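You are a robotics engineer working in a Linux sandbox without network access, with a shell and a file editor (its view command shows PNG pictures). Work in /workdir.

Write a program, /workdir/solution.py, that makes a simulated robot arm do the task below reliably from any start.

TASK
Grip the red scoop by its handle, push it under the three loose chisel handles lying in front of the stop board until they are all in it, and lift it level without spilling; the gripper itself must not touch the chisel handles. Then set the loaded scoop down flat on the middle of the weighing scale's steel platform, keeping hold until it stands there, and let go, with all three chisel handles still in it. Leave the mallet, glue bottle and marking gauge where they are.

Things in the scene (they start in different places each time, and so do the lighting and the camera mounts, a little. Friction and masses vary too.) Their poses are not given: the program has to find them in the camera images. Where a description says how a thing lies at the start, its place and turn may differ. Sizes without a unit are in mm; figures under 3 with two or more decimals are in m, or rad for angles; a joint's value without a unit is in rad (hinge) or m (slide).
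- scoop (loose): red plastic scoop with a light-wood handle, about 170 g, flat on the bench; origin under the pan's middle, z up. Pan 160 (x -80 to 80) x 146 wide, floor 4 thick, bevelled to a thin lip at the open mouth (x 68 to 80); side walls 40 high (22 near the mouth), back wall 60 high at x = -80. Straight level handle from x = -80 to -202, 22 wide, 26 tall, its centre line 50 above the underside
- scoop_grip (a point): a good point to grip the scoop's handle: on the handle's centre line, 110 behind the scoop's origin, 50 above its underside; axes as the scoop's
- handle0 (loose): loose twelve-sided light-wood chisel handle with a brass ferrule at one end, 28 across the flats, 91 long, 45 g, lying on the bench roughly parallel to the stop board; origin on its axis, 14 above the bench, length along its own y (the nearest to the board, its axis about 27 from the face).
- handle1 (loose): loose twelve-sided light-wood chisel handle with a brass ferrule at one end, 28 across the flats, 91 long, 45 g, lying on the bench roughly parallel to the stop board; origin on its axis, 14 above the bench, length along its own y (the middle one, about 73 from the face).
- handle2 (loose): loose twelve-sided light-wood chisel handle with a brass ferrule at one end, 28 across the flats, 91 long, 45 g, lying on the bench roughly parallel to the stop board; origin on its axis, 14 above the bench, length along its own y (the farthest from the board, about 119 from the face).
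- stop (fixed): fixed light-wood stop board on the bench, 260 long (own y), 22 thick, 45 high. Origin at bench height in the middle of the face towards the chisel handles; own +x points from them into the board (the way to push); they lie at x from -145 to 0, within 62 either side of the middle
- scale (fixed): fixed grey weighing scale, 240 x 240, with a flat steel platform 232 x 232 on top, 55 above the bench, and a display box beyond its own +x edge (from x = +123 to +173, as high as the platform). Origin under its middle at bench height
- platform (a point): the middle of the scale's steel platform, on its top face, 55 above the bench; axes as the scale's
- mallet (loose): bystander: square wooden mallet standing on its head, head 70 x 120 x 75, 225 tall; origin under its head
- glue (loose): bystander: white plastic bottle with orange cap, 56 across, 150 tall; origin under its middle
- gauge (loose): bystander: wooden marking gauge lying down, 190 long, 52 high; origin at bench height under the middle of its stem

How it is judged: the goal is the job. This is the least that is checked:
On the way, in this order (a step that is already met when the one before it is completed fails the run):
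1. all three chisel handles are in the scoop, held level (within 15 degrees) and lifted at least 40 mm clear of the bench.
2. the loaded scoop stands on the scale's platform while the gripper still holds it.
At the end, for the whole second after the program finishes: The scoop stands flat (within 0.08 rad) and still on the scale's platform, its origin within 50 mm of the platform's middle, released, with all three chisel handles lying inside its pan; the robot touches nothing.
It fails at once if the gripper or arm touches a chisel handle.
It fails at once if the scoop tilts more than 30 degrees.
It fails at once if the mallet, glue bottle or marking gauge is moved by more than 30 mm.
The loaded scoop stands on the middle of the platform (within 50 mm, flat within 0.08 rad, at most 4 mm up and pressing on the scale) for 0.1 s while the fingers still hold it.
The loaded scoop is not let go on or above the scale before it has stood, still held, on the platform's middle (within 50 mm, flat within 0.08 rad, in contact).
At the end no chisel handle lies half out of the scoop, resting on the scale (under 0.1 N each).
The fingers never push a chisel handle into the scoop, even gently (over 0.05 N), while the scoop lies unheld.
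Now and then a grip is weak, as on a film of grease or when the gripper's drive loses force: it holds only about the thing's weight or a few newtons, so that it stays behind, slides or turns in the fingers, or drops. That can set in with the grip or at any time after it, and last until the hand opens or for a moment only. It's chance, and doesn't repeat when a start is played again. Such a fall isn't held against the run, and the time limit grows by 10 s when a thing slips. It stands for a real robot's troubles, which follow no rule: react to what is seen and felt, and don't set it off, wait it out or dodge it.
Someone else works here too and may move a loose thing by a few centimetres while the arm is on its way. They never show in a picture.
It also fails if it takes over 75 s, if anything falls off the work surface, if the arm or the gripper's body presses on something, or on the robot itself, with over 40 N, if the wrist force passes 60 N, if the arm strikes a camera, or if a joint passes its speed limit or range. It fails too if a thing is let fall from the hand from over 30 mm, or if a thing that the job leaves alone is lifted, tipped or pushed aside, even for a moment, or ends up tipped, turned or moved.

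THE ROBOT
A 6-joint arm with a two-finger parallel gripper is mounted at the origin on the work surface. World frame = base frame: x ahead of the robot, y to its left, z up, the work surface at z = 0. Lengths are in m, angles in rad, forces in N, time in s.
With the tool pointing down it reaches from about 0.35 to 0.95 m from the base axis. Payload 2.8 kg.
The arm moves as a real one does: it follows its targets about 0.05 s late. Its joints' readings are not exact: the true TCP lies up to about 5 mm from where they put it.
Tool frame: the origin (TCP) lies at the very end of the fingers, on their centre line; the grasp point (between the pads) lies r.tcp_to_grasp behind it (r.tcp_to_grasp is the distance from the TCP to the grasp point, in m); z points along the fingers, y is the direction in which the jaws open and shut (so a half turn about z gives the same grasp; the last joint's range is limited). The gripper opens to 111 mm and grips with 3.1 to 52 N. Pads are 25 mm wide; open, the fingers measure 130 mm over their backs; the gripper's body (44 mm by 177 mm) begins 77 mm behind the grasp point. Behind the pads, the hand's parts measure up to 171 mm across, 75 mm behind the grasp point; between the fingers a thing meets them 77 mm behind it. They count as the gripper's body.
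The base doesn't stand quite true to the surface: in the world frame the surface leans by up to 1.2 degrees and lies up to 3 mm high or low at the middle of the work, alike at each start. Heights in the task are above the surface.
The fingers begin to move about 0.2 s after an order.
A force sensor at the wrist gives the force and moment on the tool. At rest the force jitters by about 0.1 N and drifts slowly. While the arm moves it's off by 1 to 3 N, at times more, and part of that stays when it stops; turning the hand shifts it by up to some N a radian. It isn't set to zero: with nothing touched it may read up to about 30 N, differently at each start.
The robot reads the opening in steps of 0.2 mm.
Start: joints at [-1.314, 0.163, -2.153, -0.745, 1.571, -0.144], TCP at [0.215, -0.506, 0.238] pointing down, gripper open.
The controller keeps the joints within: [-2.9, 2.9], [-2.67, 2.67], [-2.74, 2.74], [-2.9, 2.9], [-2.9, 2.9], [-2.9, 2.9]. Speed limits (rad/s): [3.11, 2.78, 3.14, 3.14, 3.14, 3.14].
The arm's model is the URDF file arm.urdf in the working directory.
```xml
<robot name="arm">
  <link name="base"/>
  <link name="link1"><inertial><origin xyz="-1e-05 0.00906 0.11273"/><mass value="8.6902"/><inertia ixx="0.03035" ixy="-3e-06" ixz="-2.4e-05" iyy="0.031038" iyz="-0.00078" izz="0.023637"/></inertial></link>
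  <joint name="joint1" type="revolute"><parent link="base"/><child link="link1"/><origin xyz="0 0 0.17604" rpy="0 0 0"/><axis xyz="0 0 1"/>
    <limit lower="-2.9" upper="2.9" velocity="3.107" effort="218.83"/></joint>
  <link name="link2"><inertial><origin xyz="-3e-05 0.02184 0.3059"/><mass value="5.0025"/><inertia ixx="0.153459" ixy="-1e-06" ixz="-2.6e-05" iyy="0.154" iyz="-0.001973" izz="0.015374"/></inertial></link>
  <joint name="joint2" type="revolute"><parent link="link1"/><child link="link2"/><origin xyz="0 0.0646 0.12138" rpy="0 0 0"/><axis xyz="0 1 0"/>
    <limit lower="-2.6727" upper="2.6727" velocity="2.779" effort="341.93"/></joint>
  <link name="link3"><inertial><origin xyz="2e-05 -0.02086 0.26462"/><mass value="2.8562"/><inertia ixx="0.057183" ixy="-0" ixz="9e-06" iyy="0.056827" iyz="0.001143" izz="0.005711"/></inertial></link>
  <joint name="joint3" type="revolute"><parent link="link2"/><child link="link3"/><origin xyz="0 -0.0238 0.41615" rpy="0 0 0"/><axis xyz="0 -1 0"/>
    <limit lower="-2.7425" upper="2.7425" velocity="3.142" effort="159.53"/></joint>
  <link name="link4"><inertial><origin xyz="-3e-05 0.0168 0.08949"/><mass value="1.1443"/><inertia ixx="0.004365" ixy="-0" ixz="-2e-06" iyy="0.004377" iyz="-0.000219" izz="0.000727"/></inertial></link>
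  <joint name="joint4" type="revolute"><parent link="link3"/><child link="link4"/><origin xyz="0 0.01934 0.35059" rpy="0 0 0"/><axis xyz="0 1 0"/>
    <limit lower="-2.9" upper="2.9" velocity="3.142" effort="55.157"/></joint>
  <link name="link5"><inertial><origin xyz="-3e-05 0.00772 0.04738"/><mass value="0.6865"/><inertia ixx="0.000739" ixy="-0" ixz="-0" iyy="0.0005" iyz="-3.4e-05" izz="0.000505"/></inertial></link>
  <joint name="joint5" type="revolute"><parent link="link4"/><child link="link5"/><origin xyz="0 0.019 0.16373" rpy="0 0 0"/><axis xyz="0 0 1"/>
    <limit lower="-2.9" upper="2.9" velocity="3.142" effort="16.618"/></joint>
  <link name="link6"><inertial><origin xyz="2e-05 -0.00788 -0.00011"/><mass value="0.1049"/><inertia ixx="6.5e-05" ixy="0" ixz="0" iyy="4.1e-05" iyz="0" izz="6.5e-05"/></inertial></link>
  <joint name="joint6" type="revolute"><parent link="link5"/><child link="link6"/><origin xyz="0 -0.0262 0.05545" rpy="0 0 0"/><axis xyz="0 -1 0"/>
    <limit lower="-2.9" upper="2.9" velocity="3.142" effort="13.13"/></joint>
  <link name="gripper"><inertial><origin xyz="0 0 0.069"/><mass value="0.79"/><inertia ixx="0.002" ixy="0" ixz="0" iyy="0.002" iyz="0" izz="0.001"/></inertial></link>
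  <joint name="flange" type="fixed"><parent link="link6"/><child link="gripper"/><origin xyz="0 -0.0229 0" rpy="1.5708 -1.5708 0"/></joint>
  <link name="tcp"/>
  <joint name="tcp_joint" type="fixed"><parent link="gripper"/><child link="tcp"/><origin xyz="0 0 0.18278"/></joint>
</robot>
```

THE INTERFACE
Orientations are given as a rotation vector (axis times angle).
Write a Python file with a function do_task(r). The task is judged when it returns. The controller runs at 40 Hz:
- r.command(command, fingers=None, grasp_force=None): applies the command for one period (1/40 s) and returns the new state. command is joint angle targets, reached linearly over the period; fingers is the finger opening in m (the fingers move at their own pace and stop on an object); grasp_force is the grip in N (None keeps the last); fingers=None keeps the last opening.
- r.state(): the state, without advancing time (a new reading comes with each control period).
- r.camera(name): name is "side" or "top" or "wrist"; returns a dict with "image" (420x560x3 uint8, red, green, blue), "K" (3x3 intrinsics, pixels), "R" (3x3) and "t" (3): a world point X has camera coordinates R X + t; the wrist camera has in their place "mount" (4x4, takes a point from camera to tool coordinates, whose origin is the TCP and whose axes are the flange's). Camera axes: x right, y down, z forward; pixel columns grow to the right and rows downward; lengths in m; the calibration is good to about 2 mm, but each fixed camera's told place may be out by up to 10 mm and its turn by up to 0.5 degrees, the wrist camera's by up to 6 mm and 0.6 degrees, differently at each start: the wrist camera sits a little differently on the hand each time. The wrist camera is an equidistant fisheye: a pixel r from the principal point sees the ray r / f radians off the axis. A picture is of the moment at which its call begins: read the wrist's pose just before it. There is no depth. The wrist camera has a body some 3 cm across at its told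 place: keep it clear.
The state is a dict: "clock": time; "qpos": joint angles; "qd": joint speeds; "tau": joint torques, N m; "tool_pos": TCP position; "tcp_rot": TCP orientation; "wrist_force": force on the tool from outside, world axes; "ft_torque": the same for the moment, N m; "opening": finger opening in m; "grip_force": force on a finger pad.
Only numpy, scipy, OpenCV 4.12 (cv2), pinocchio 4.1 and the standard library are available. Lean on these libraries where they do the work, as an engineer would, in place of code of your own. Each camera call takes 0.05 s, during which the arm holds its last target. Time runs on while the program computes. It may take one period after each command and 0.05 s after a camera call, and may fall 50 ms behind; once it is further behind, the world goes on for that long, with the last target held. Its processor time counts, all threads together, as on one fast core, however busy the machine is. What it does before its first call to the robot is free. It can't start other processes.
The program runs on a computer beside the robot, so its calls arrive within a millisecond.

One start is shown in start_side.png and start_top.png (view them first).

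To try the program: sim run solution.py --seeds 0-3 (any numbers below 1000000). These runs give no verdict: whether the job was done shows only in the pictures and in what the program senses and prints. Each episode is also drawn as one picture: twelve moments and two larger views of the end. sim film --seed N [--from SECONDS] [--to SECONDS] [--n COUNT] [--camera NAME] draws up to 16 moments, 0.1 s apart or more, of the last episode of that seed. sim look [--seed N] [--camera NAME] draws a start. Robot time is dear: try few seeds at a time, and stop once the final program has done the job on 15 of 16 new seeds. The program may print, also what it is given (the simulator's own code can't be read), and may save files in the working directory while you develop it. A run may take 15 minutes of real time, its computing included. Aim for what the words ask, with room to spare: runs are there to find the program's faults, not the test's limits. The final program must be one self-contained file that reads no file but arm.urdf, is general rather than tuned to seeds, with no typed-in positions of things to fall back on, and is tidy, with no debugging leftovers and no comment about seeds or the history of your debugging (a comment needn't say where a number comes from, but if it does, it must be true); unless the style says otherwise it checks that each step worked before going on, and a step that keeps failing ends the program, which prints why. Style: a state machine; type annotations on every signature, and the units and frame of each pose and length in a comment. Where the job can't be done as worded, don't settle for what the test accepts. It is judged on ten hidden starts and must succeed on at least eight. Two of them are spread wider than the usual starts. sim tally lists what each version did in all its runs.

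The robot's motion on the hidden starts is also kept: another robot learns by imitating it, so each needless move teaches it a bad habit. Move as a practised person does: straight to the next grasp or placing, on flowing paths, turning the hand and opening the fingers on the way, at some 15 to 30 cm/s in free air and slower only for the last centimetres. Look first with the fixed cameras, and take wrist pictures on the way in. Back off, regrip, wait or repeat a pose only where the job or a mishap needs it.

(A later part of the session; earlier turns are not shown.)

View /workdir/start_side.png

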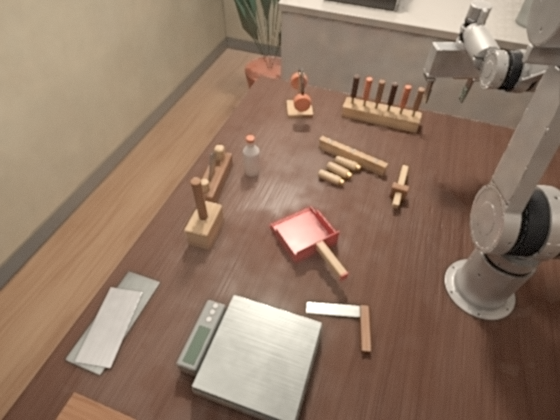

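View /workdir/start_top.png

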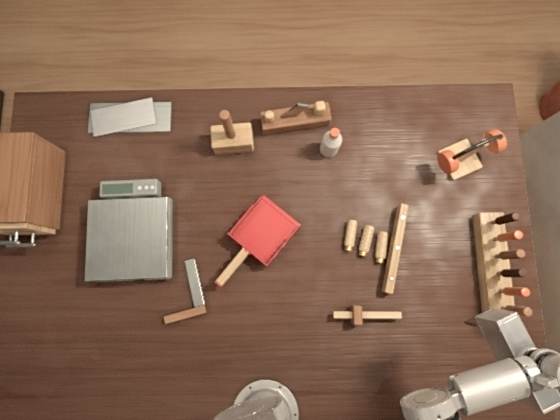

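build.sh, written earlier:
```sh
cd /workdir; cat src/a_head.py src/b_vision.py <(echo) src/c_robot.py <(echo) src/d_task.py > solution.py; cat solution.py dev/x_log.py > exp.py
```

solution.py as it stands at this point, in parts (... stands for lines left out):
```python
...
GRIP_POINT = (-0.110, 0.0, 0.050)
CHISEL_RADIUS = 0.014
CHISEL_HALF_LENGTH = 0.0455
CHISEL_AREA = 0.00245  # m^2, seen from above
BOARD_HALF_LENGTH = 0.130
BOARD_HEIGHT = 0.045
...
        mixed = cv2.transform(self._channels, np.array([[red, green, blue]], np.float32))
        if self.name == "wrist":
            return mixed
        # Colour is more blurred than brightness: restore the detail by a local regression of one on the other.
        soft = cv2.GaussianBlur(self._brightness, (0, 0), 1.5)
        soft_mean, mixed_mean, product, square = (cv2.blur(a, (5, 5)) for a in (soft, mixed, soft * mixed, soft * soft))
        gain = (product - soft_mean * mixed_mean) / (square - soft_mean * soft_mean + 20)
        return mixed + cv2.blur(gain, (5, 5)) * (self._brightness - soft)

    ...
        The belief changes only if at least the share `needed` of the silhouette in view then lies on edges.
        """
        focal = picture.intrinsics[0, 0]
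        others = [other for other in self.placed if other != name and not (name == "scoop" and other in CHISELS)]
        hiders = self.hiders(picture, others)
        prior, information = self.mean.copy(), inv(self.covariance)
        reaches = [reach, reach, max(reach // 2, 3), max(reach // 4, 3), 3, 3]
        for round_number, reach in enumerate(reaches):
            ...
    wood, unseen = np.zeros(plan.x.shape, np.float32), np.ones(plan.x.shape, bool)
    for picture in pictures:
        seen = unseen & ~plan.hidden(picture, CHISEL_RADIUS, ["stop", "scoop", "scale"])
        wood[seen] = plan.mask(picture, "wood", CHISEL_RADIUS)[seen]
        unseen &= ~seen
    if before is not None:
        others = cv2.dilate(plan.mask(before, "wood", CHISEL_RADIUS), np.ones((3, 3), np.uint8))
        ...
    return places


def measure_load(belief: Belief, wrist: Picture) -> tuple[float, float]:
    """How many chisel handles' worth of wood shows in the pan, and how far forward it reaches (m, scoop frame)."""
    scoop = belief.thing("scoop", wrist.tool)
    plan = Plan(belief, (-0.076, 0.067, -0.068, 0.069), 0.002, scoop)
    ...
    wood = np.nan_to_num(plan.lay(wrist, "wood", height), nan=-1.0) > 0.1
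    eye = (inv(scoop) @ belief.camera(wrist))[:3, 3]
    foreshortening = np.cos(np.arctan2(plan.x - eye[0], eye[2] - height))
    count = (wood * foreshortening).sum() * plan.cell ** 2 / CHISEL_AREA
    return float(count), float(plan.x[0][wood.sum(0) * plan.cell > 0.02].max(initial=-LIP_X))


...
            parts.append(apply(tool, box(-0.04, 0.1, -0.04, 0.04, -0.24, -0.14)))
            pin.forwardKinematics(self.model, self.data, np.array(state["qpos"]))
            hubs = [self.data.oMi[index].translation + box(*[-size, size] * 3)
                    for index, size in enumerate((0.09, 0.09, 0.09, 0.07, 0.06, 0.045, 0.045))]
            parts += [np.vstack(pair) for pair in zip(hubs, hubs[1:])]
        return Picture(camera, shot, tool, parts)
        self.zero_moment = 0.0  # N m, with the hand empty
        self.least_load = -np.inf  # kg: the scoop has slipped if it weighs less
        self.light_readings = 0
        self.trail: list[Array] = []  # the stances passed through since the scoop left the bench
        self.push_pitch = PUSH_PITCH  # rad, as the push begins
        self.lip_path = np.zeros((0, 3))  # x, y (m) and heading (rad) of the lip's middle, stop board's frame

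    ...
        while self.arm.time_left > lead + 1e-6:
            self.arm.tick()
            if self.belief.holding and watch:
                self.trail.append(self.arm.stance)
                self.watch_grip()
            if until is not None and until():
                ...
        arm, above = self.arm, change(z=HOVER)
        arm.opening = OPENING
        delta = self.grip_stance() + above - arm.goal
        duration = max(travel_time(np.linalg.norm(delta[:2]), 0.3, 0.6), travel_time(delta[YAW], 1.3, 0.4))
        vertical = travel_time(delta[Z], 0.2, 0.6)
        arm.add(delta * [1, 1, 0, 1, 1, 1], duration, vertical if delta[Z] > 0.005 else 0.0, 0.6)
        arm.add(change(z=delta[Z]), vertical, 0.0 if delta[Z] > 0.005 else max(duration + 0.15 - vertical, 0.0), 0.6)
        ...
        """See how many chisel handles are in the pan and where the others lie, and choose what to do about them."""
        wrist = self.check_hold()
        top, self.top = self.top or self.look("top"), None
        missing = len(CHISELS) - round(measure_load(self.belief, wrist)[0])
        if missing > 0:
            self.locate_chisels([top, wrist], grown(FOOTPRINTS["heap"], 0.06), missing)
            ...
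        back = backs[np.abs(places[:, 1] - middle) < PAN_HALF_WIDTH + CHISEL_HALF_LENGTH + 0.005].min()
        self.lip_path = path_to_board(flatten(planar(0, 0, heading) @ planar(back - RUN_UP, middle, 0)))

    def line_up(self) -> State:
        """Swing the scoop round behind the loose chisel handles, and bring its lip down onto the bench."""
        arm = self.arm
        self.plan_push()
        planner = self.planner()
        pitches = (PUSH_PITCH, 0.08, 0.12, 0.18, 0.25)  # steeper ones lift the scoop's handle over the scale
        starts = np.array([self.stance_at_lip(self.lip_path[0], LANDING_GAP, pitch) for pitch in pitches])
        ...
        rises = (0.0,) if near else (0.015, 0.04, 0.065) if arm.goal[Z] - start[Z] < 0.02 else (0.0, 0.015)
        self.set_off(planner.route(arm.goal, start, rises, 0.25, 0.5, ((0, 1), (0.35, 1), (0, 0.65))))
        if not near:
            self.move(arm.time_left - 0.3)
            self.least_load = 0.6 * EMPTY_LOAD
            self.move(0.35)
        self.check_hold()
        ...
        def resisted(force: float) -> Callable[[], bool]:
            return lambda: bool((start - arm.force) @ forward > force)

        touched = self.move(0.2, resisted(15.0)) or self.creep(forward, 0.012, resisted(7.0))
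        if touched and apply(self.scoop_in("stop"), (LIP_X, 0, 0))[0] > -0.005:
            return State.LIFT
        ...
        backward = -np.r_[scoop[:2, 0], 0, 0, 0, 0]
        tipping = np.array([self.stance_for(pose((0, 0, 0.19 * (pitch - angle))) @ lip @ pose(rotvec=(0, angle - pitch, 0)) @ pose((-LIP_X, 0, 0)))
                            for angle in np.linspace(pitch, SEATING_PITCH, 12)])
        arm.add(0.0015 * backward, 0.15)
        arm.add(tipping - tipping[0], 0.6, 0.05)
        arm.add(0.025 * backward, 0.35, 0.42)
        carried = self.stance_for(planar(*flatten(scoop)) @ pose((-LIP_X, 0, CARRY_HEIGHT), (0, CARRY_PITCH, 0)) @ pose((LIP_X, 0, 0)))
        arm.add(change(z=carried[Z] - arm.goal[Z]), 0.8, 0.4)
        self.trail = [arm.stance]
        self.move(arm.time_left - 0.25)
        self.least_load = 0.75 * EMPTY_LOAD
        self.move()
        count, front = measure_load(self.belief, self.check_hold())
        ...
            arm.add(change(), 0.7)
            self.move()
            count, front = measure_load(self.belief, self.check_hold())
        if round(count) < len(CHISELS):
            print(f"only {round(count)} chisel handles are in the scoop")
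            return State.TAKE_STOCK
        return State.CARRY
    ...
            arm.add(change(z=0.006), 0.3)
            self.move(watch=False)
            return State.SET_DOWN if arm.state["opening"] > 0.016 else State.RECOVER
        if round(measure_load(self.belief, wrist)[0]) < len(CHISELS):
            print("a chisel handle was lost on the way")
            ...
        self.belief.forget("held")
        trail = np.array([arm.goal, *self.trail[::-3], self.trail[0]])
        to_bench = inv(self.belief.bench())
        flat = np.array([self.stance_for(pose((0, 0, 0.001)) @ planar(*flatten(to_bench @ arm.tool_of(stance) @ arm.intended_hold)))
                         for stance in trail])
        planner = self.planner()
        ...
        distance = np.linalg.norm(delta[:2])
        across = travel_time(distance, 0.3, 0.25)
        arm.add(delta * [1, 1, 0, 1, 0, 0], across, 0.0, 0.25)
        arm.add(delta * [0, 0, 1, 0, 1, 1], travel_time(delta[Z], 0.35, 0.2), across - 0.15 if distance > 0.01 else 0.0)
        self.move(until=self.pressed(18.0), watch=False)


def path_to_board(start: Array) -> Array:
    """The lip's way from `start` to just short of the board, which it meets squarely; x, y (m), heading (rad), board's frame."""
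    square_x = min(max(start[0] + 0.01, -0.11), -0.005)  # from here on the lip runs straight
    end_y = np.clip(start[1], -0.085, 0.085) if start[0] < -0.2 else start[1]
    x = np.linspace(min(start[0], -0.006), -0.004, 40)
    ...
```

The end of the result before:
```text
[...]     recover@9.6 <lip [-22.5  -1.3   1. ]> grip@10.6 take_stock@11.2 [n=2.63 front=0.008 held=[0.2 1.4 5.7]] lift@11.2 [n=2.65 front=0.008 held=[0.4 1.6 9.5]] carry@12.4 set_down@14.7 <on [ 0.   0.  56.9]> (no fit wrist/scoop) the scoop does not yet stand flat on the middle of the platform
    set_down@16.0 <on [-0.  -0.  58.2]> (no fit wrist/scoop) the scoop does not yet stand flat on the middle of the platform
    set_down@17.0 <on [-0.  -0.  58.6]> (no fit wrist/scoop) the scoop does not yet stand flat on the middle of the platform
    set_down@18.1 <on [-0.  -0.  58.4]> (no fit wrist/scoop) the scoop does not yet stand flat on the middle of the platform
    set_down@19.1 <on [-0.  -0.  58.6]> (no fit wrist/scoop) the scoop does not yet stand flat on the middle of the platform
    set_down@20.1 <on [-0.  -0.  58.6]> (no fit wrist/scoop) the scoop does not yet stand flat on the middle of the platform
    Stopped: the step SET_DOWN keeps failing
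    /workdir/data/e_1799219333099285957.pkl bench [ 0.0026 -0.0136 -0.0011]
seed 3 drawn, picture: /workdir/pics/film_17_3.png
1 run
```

View /workdir/pics/a.png

View /workdir/pics/b.png

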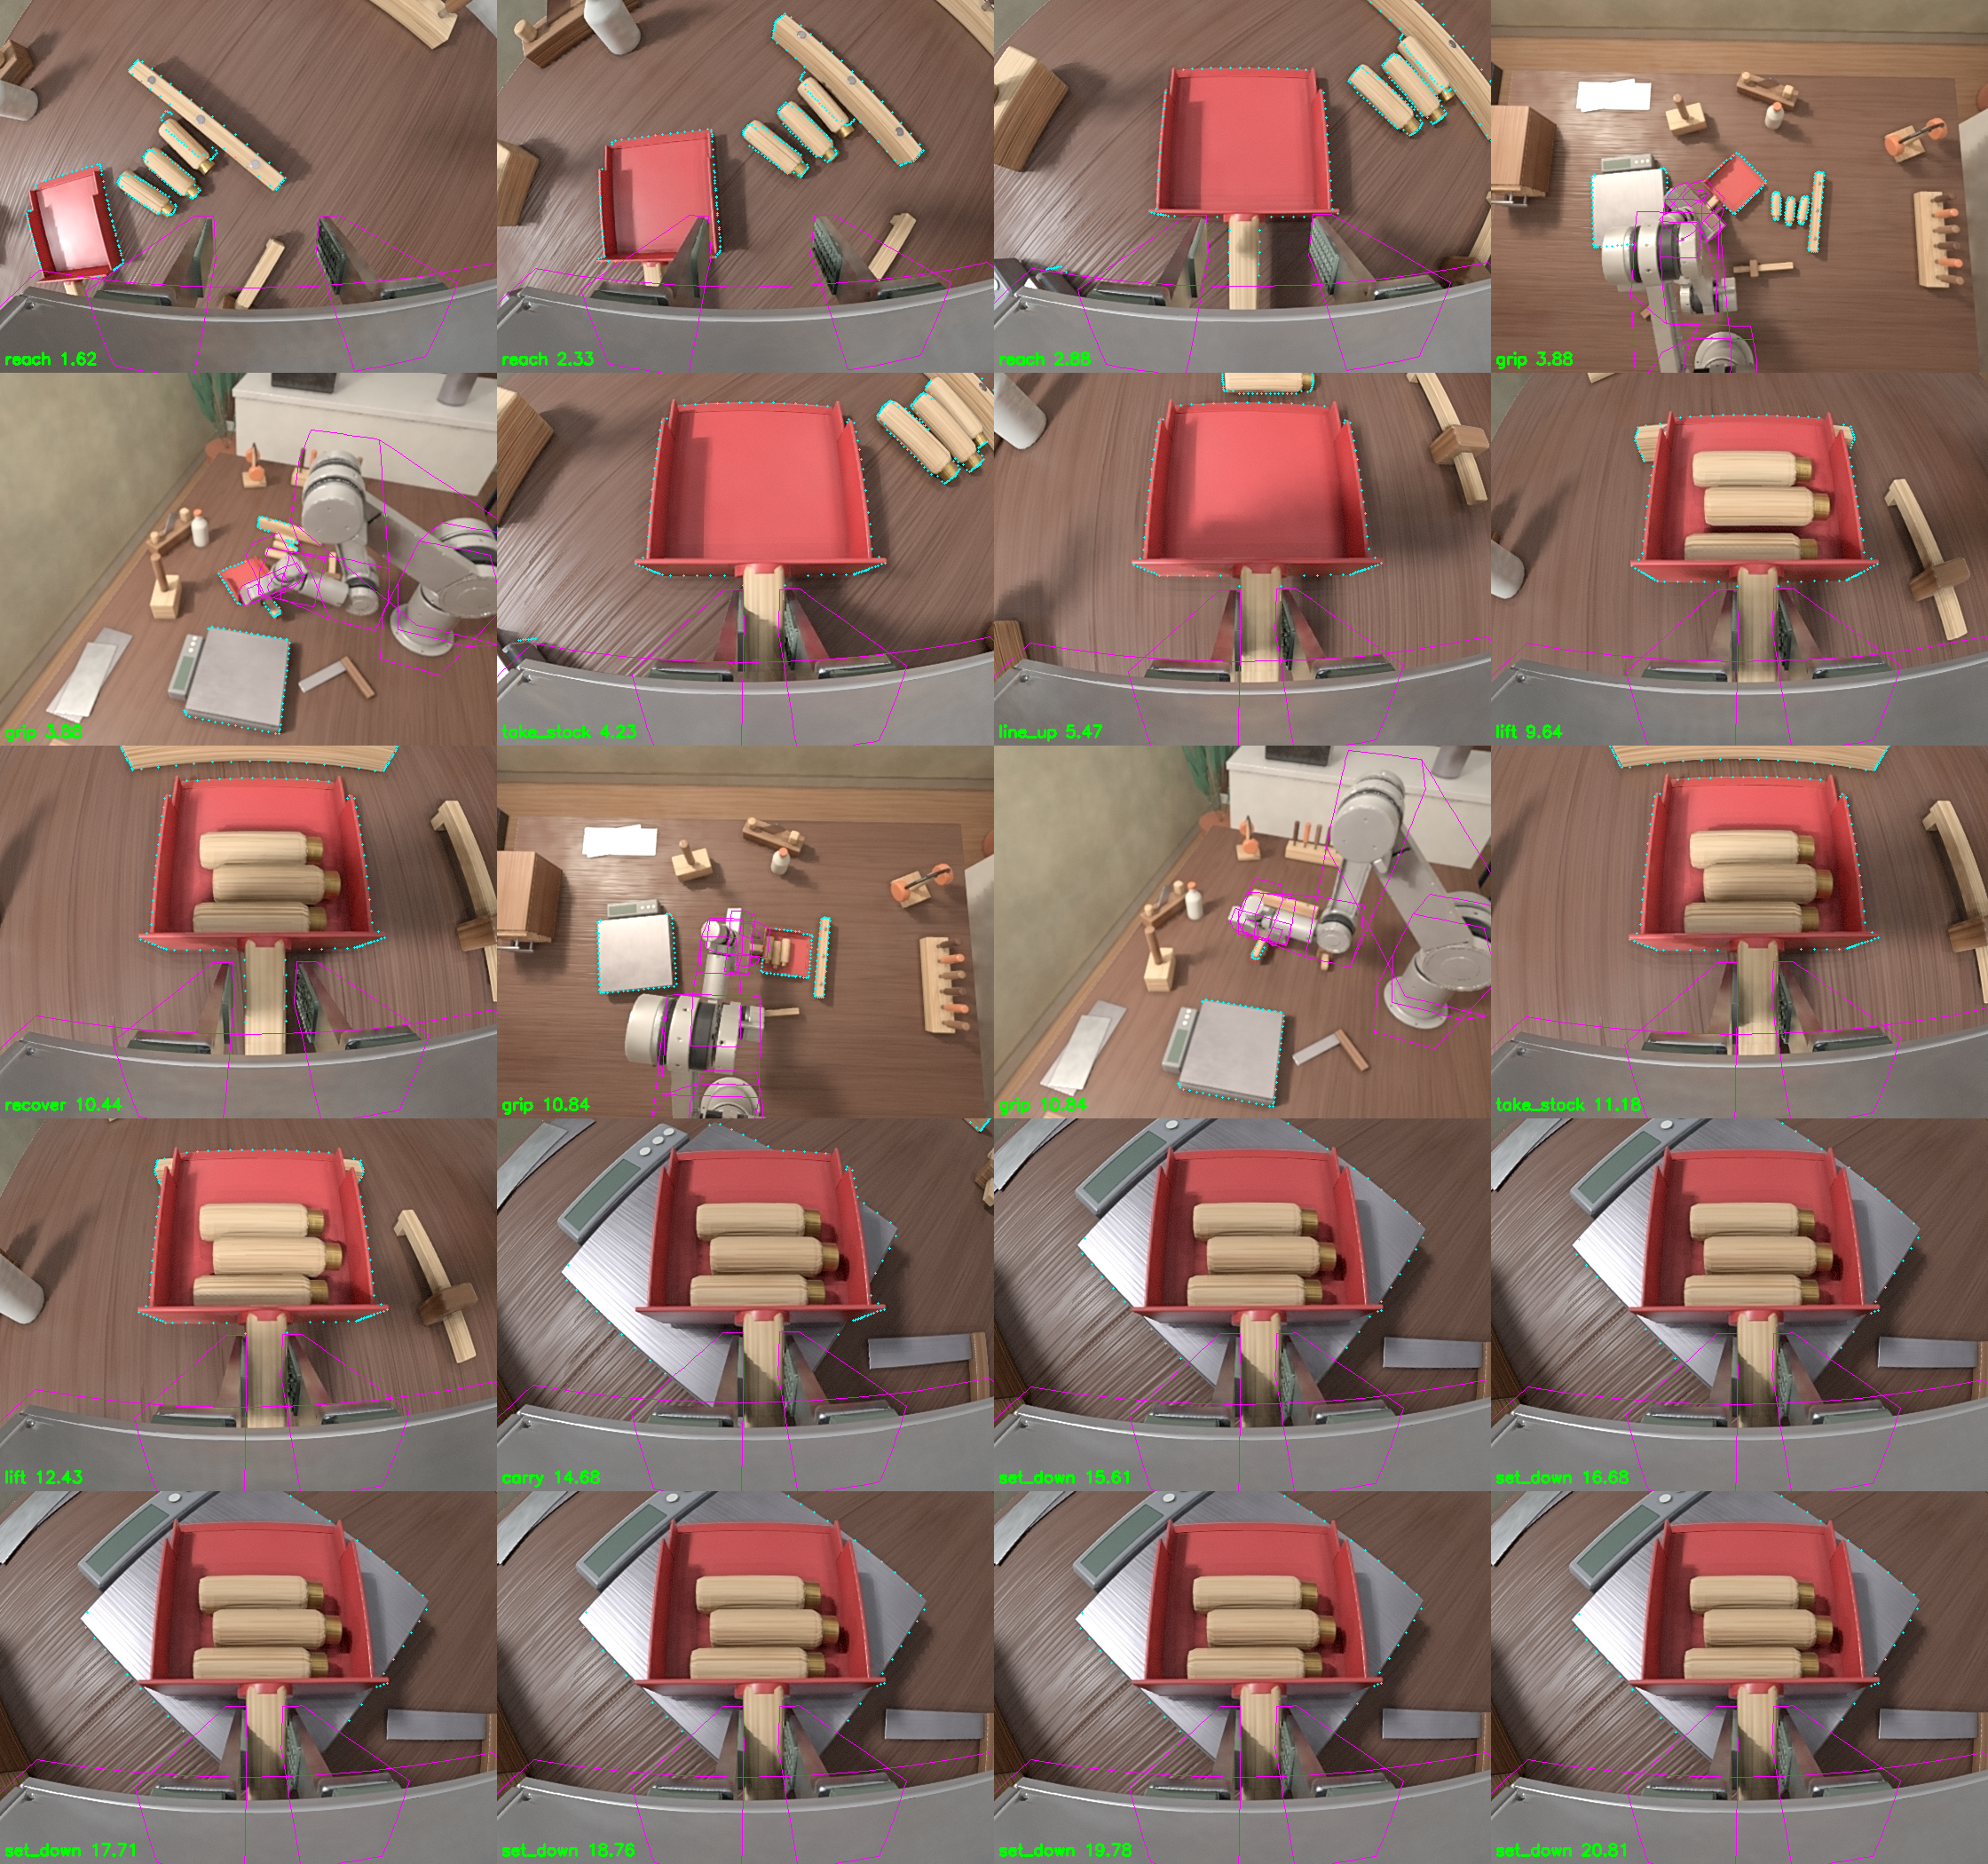

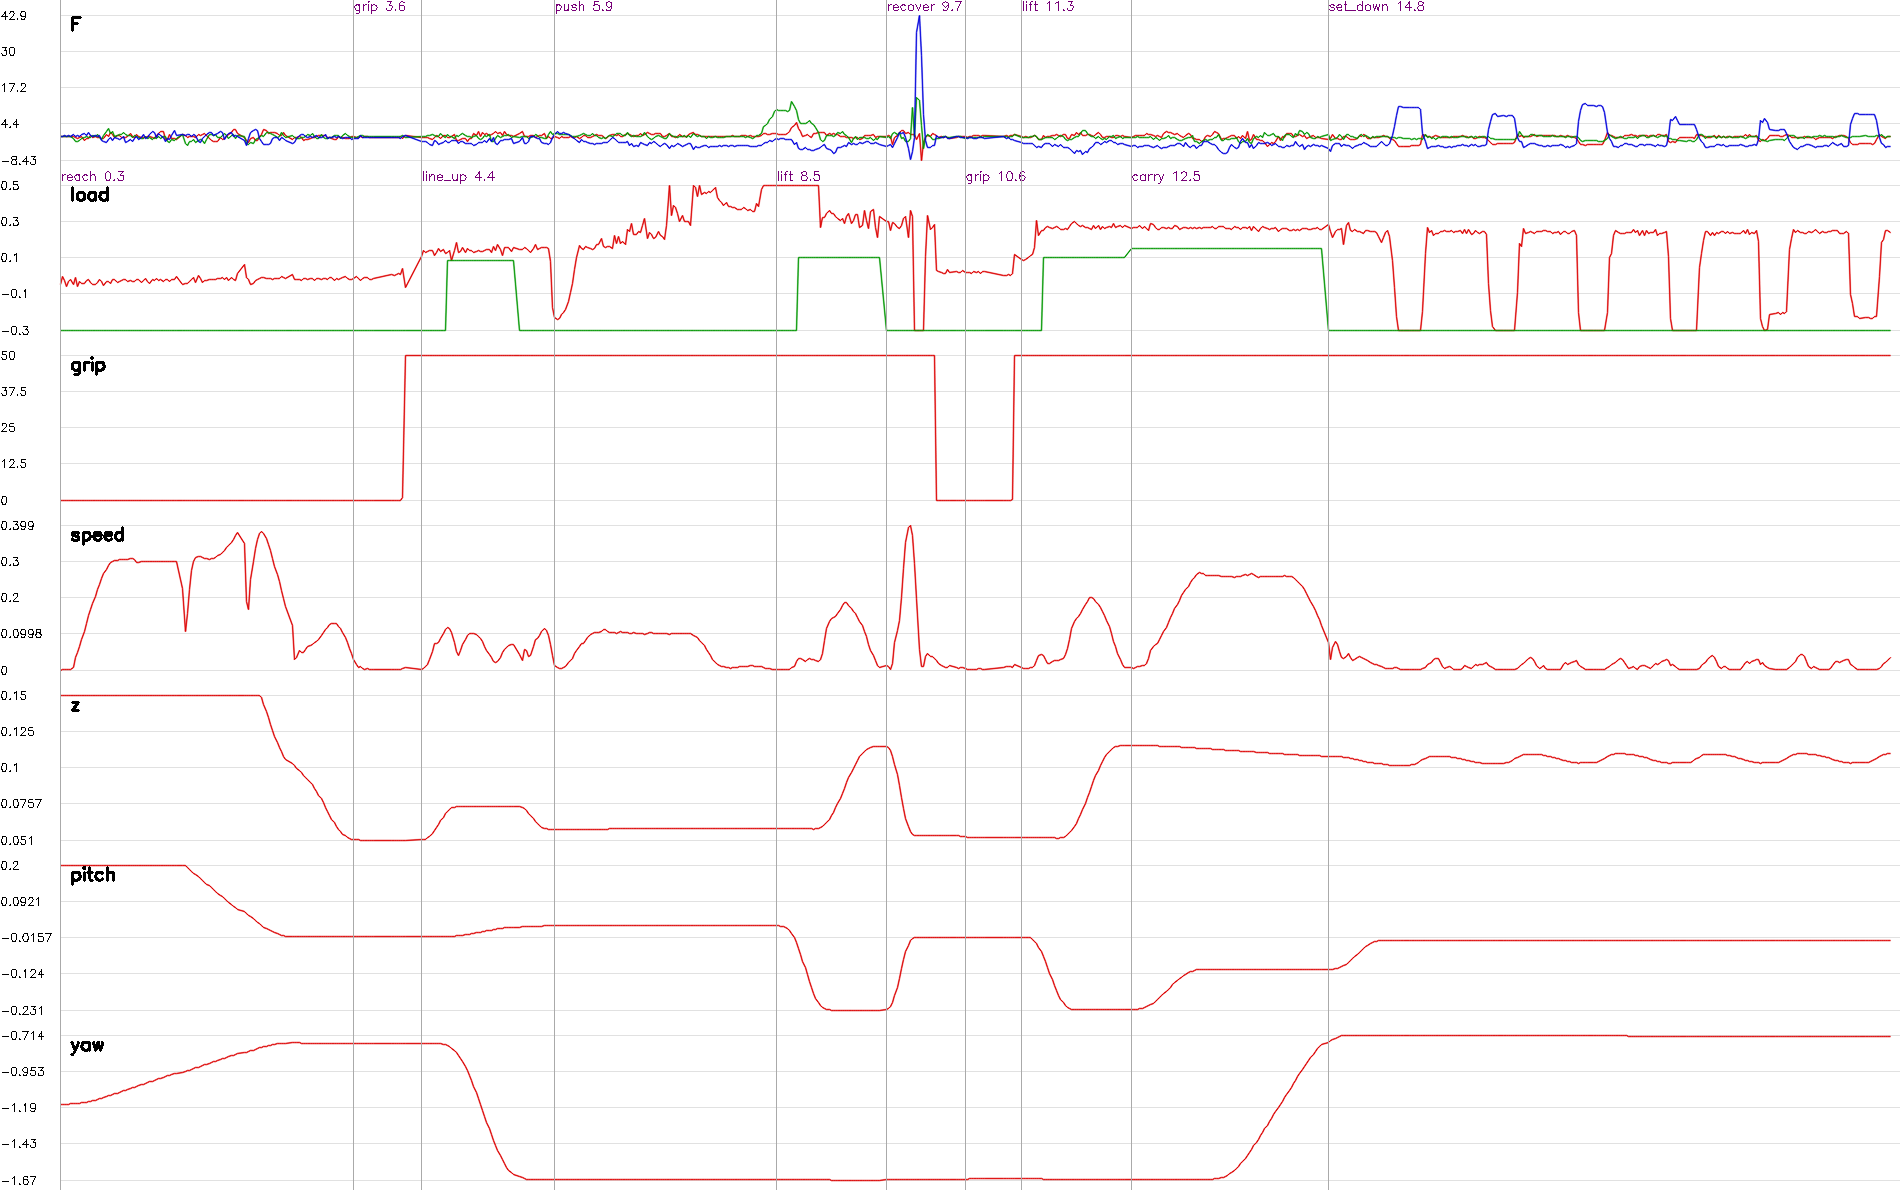

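```bash
cd /workdir; cat > dev/ed.py <<'E'
def edit(f,*pairs):
    p=f'/workdir/src/{f}.py'; s=open(p).read()
    for a,b in pairs:
        if isinstance(a,tuple):
            i=s.index(a[0]); j=s.index(a[1],i); s=s[:i]+b+s[j:]
        else:
            assert a in s,a
            s=s.replace(a,b)
    open(p,'w').write(s)
E
cat > /tmp/e.py <<'E'
import sys; sys.path.insert(0,'/workdir/dev')
from ed import edit
edit('b_vision',
('''        others = [other for other in self.placed if other != name and not (name == "scoop" and other in CHISELS)]
        hiders = self.hiders(picture, others)
''','''        hiders = self.hiders(picture, [] if name == "scoop" else sorted(self.placed - {name}))  # red shows against all
'''),
('_brightness','brightness'),
('''        wood[seen] = plan.mask(picture, "wood", CHISEL_RADIUS)[seen]
''','''        mask = plan.mask(picture, "wood", CHISEL_RADIUS) * seen
        lit = np.nan_to_num(plan.lay(picture, "brightness", CHISEL_RADIUS)) * mask
        wood += np.clip(2 * lit / (cv2.dilate(lit, np.ones((7, 7), np.uint8)) + 1) - 0.7, 0, 1) * mask  # dark gaps drop out
'''),
('''def measure_load(belief: Belief, wrist: Picture) -> tuple[float, float]:
    """How many chisel handles' worth of wood shows in the pan, and how far forward it reaches (m, scoop frame)."""''',
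'''def measure_load(belief: Belief, wrist: Picture) -> tuple[int, float]:
    """How many chisel handles show in the pan, and how far forward they reach (m, scoop frame)."""'''),
('''    count = (wood * foreshortening).sum() * plan.cell ** 2 / CHISEL_AREA
    return float(count), float''','''    shown = (wood * foreshortening).sum() * plan.cell ** 2 / CHISEL_AREA
    print("{%.2f}" % shown, end=" ")
    count = int(shown + 0.7)  # the back wall hides up to half of the hindmost one
    return count, float'''),
('enumerate((0.09' if 0 else 'CHISEL_AREA = 0.00245','CHISEL_AREA = 0.00245'))
edit('c_robot',('(0.09, 0.09, 0.09, 0.07, 0.06, 0.045, 0.045)','(0.08, 0.08, 0.09, 0.085, 0.07, 0.045, 0.045)'))
edit('d_task',
('round(measure_load(self.belief, wrist)[0])','measure_load(self.belief, wrist)[0]'),('round(count)','count'),
('resisted(7.0)','resisted(5.0)'),
('''        arm.add(0.0015 * backward, 0.15)
        arm.add(tipping - tipping[0], 0.6, 0.05)
        arm.add(0.025 * backward, 0.35, 0.42)''','''        arm.add(0.0035 * backward, 0.2)  # frees the lip from the board
        arm.add(tipping - tipping[0], 0.6, 0.08)
        arm.add(0.025 * backward, 0.35, 0.45)'''),
('0.8, 0.4)\n        self.trail','0.8, 0.43)\n        self.trail'),
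('self.move(arm.time_left - 0.25)\n        self.least_load = 0.75','self.move(arm.time_left - 0.3)\n        self.least_load = 0.75'),
('np.linalg.norm(delta[:2]), 0.3, 0.6)','np.linalg.norm(delta[:2]), 0.28, 0.6)'),('travel_time(delta[Z], 0.2, 0.6)','travel_time(delta[Z], 0.14, 0.6)'),
(('''        arm.add(delta * [0, 0, 1, 0, 1, 1], travel_time(delta[Z], 0.35''','\n\ndef path_to_board'),
'''        fall = min(delta[Z] + 0.014, 0.0)  # the rest is done slowly, since the scoop may hang low in the fingers
        down, delay = travel_time(fall, 0.3, 0.2), across - 0.15 if distance > 0.01 else 0.0
        arm.add(change(z=fall) + delta * [0, 0, 0, 0, 1, 1], down, delay)
        arm.add(change(z=delta[Z] - fall), travel_time(delta[Z] - fall, 0.025, 0.1), delay + down - 0.15, 0.1)
        self.move(until=self.pressed(14.0), watch=False)
'''),
('pose((0, 0, 0.001)) @ planar','pose((0, 0, 0.002)) @ planar'),
(('''        missing = len(CHISELS) -''','    def line_up'),'''        missing = len(CHISELS) - measure_load(self.belief, wrist)[0]
        if missing <= 0:
            self.belief.placed -= set(CHISELS)
            return State.LIFT
        self.locate_chisels([top, wrist], grown(FOOTPRINTS["heap"], 0.06), missing)
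        if len(self.loose_chisels()) < missing:
            self.locate_chisels([top, wrist], (-0.75, 0.02, -0.45, 0.45), missing)
        self.lip_path = path_to_board(self.push_start())
        return State.LINE_UP

    def push_start(self) -> Array:
        """Where the lip should start (x, y, heading; board's frame) to take in as many loose chisel handles as it can."""
        lip_pose = self.scoop_in("stop") @ pose((LIP_X, 0, 0))
        lip, on_bench = flatten(lip_pose), lip_pose[2, 3] < 0.01
        if not self.loose_chisels():  # the missing ones can only lie under the scoop or across its lip
            if lip[0] < -0.3 or abs(lip[1]) > 0.12 or abs(lip[2]) > 0.3:
                raise Failure("a chisel handle cannot be found")
            return lip if on_bench else np.array([lip[0] - 0.12, lip[1], 0.0])
        chisels = [inv(planar(*self.belief["stop"])) @ planar(*self.belief[name]) for name in self.loose_chisels()]
        x, _, yaw = np.transpose([flatten(chisel) for chisel in chisels])
        turned = planar(0, 0, np.clip(yaw.mean(), -0.6, 0.6) if x.max() < -0.2 else 0.0)
        x, y, yaw = np.transpose([flatten(inv(turned) @ chisel) for chisel in chisels])
        group = max((y[(y >= low) & (y <= low + 0.046)] for low in y), key=len)
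        middle = (group.min() + group.max()) / 2
        backs = x - CHISEL_RADIUS - CHISEL_HALF_LENGTH * np.abs(np.sin(yaw))
        start = turned @ planar(backs[np.abs(y - middle) < PAN_HALF_WIDTH + CHISEL_HALF_LENGTH].min() - RUN_UP, middle, 0)
        ahead, aside, askew = flatten(inv(start) @ planar(*lip))
        in_line = on_bench and -0.1 < ahead < 0.03 and abs(aside) < 0.006 and abs(askew) < 0.03
        return lip if in_line else flatten(start)

'''),
('        self.plan_push()\n',''),
)
E
python /tmp/e.py; sed -i 's/\[n=%.2f/[n=%d/' dev/x_log.py; bash dev/build.sh; sim run exp.py --seeds 0-3
```

```text
seed 0: ran (17.23 s, 0.51 s of it while the program computed)
  peaks (forces smoothed over 0.04 s; joint_speed as a share of its limit): {'wrist_N': 8.56, 'joint_speed': 0.49}
  printed:
    survey@0.0 reach@0.0 (no fit wrist/stop) grip@3.8 take_stock@4.4 {0.00} [n=0 front=-0.080 held=[ 1.5  0.6 -0.5]] (no fit wrist/handle1) (no fit wrist/handle2) line_up@4.4 <lip [-146.4    1.2    2.2]> push@6.7 <lip [2.8 1.2 0.7]> lift@9.2 {2.65} [n=3 front=0.026 held=[ 0.6 -1.1 50.6]] carry@10.5 set_down@13.4 <on [ 0.   0.  53.3]> {2.51} [n=3 front=0.008 held=[ 0.4 -1.8 58.1]] release@14.8 (no fit wrist/scoop) Stopped: the scoop does not stand on the platform after letting go
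    /workdir/data/e_1799219523880464447.pkl bench [ 0.0019 -0.0066 -0.0007]
seed 1: ran (3.23 s, 0.23 s of it while the program computed)
  peaks (forces smoothed over 0.04 s; joint_speed as a share of its limit): {'wrist_N': 2.57, 'joint_speed': 0.25}
  printed:
    survey@0.0 reach@0.0 Stopped: the hand's path leaves the arm's reach
    /workdir/data/e_1799219480518471953.pkl bench [ 0.0024  0.0034 -0.0021]
seed 2: ran (25.99 s, 0.27 s of it while the program computed)
  peaks (forces smoothed over 0.04 s; joint_speed as a share of its limit): {'wrist_N': 11.67, 'joint_speed': 0.56}; upsets: ['scoop was moved 19 mm at 2.8 s']
  printed:
    survey@0.0 reach@0.0 (no fit wrist/stop) (no fit wrist/stop) grip@4.1 take_stock@4.7 {0.00} [n=0 front=-0.080 held=[ 0.3  1.4 -6.5]] (no fit wrist/handle0) (no fit wrist/handle1) (no fit wrist/handle2) line_up@4.7 5.6 s: the scoop slipped in LINE_UP: the fingers lost their grip
    recover@5.6 <lip [-165.3    4.1    2. ]> grip@6.8 take_stock@7.4 {0.00} [n=0 front=-0.080 held=[  0.5  -0.7 -10.3]] (no fit wrist/handle0) (no fit wrist/handle1) (no fit wrist/handle2) line_up@7.4 <lip [-149.9    5.8    2.9]> push@8.5 <lip [1.5 5.8 1.4]> lift@11.0 {2.66} [n=3 front=0.012 held=[ 0.1 -2.1 47.8]] carry@12.2 (no fit wrist/scale) set_down@14.7 <on [-0.   0.  52.8]> (no fit wrist/scoop) the scoop does not yet stand flat on the middle of the platform
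    set_down@16.4 <on [-0.   0.  53.3]> (no fit wrist/scoop) the scoop does not yet stand flat on the middle of the platform
    set_down@18.0 <on [-0.   0.  52.4]> (no fit wrist/scoop) the scoop does not yet stand flat on the middle of the platform
    set_down@19.7 <on [-0.   0.  53.3]> (no fit wrist/scoop) the scoop does not yet stand flat on the middle of the platform
    set_down@21.4 <on [-0.   0.  52.8]> (no fit wrist/scoop) the scoop does not yet stand flat on the middle of the platform
    set_down@23.0 <on [-0.   0.  53.1]> (no fit wrist/scoop) the scoop does not yet stand flat on the middle of the platform
    Stopped: the step SET_DOWN keeps failing
    /workdir/data/e_1799219565503859967.pkl bench [ 0.0004 -0.002  -0.0017]
seed 3: ran (20.15 s, 0.17 s of it while the program computed)
  peaks (forces smoothed over 0.04 s; joint_speed as a share of its limit): {'wrist_N': 7.16, 'joint_speed': 0.59}; upsets: ['scoop was moved 25 mm at 2.1 s']
  printed:
    survey@0.0 reach@0.0 (no fit wrist/stop) grip@3.8 take_stock@4.4 {0.00} [n=0 front=-0.080 held=[ 0.4  4.3 10.9]] (no fit wrist/handle0) line_up@4.4 <lip [-151.1   -1.3    2.3]> push@5.9 <lip [ 2.6 -1.3  0.8]> lift@8.5 {2.58} [n=3 front=0.008 held=[ 1.3  3.3 30.6]] carry@9.8 set_down@12.1 <on [ 0.1 -0.1 58.4]> (no fit wrist/scoop) the scoop does not yet stand flat on the middle of the platform
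    set_down@13.2 <on [ 0.  -0.  58.6]> (no fit wrist/scoop) the scoop does not yet stand flat on the middle of the platform
    set_down@14.2 <on [ 0.  -0.  58.4]> (no fit wrist/scoop) the scoop does not yet stand flat on the middle of the platform
    set_down@15.3 <on [ 0.   0.  57.1]> (no fit wrist/scoop) the scoop does not yet stand flat on the middle of the platform
    set_down@16.5 <on [ 0.   0.  57.1]> (no fit wrist/scoop) the scoop does not yet stand flat on the middle of the platform
    set_down@17.7 <on [ 0.   0.  57.6]> (no fit wrist/scoop) the scoop does not yet stand flat on the middle of the platform
    Stopped: the step SET_DOWN keeps failing
    /workdir/data/e_1799219532485902880.pkl bench [ 0.0026 -0.0127 -0.0008]
seed 0 drawn, picture: /workdir/pics/film_21_0.png
seed 1 drawn, picture: /workdir/pics/film_21_1.png
seed 2 drawn, picture: /workdir/pics/film_21_2.png
seed 3 drawn, picture: /workdir/pics/film_21_3.png
4 run
```

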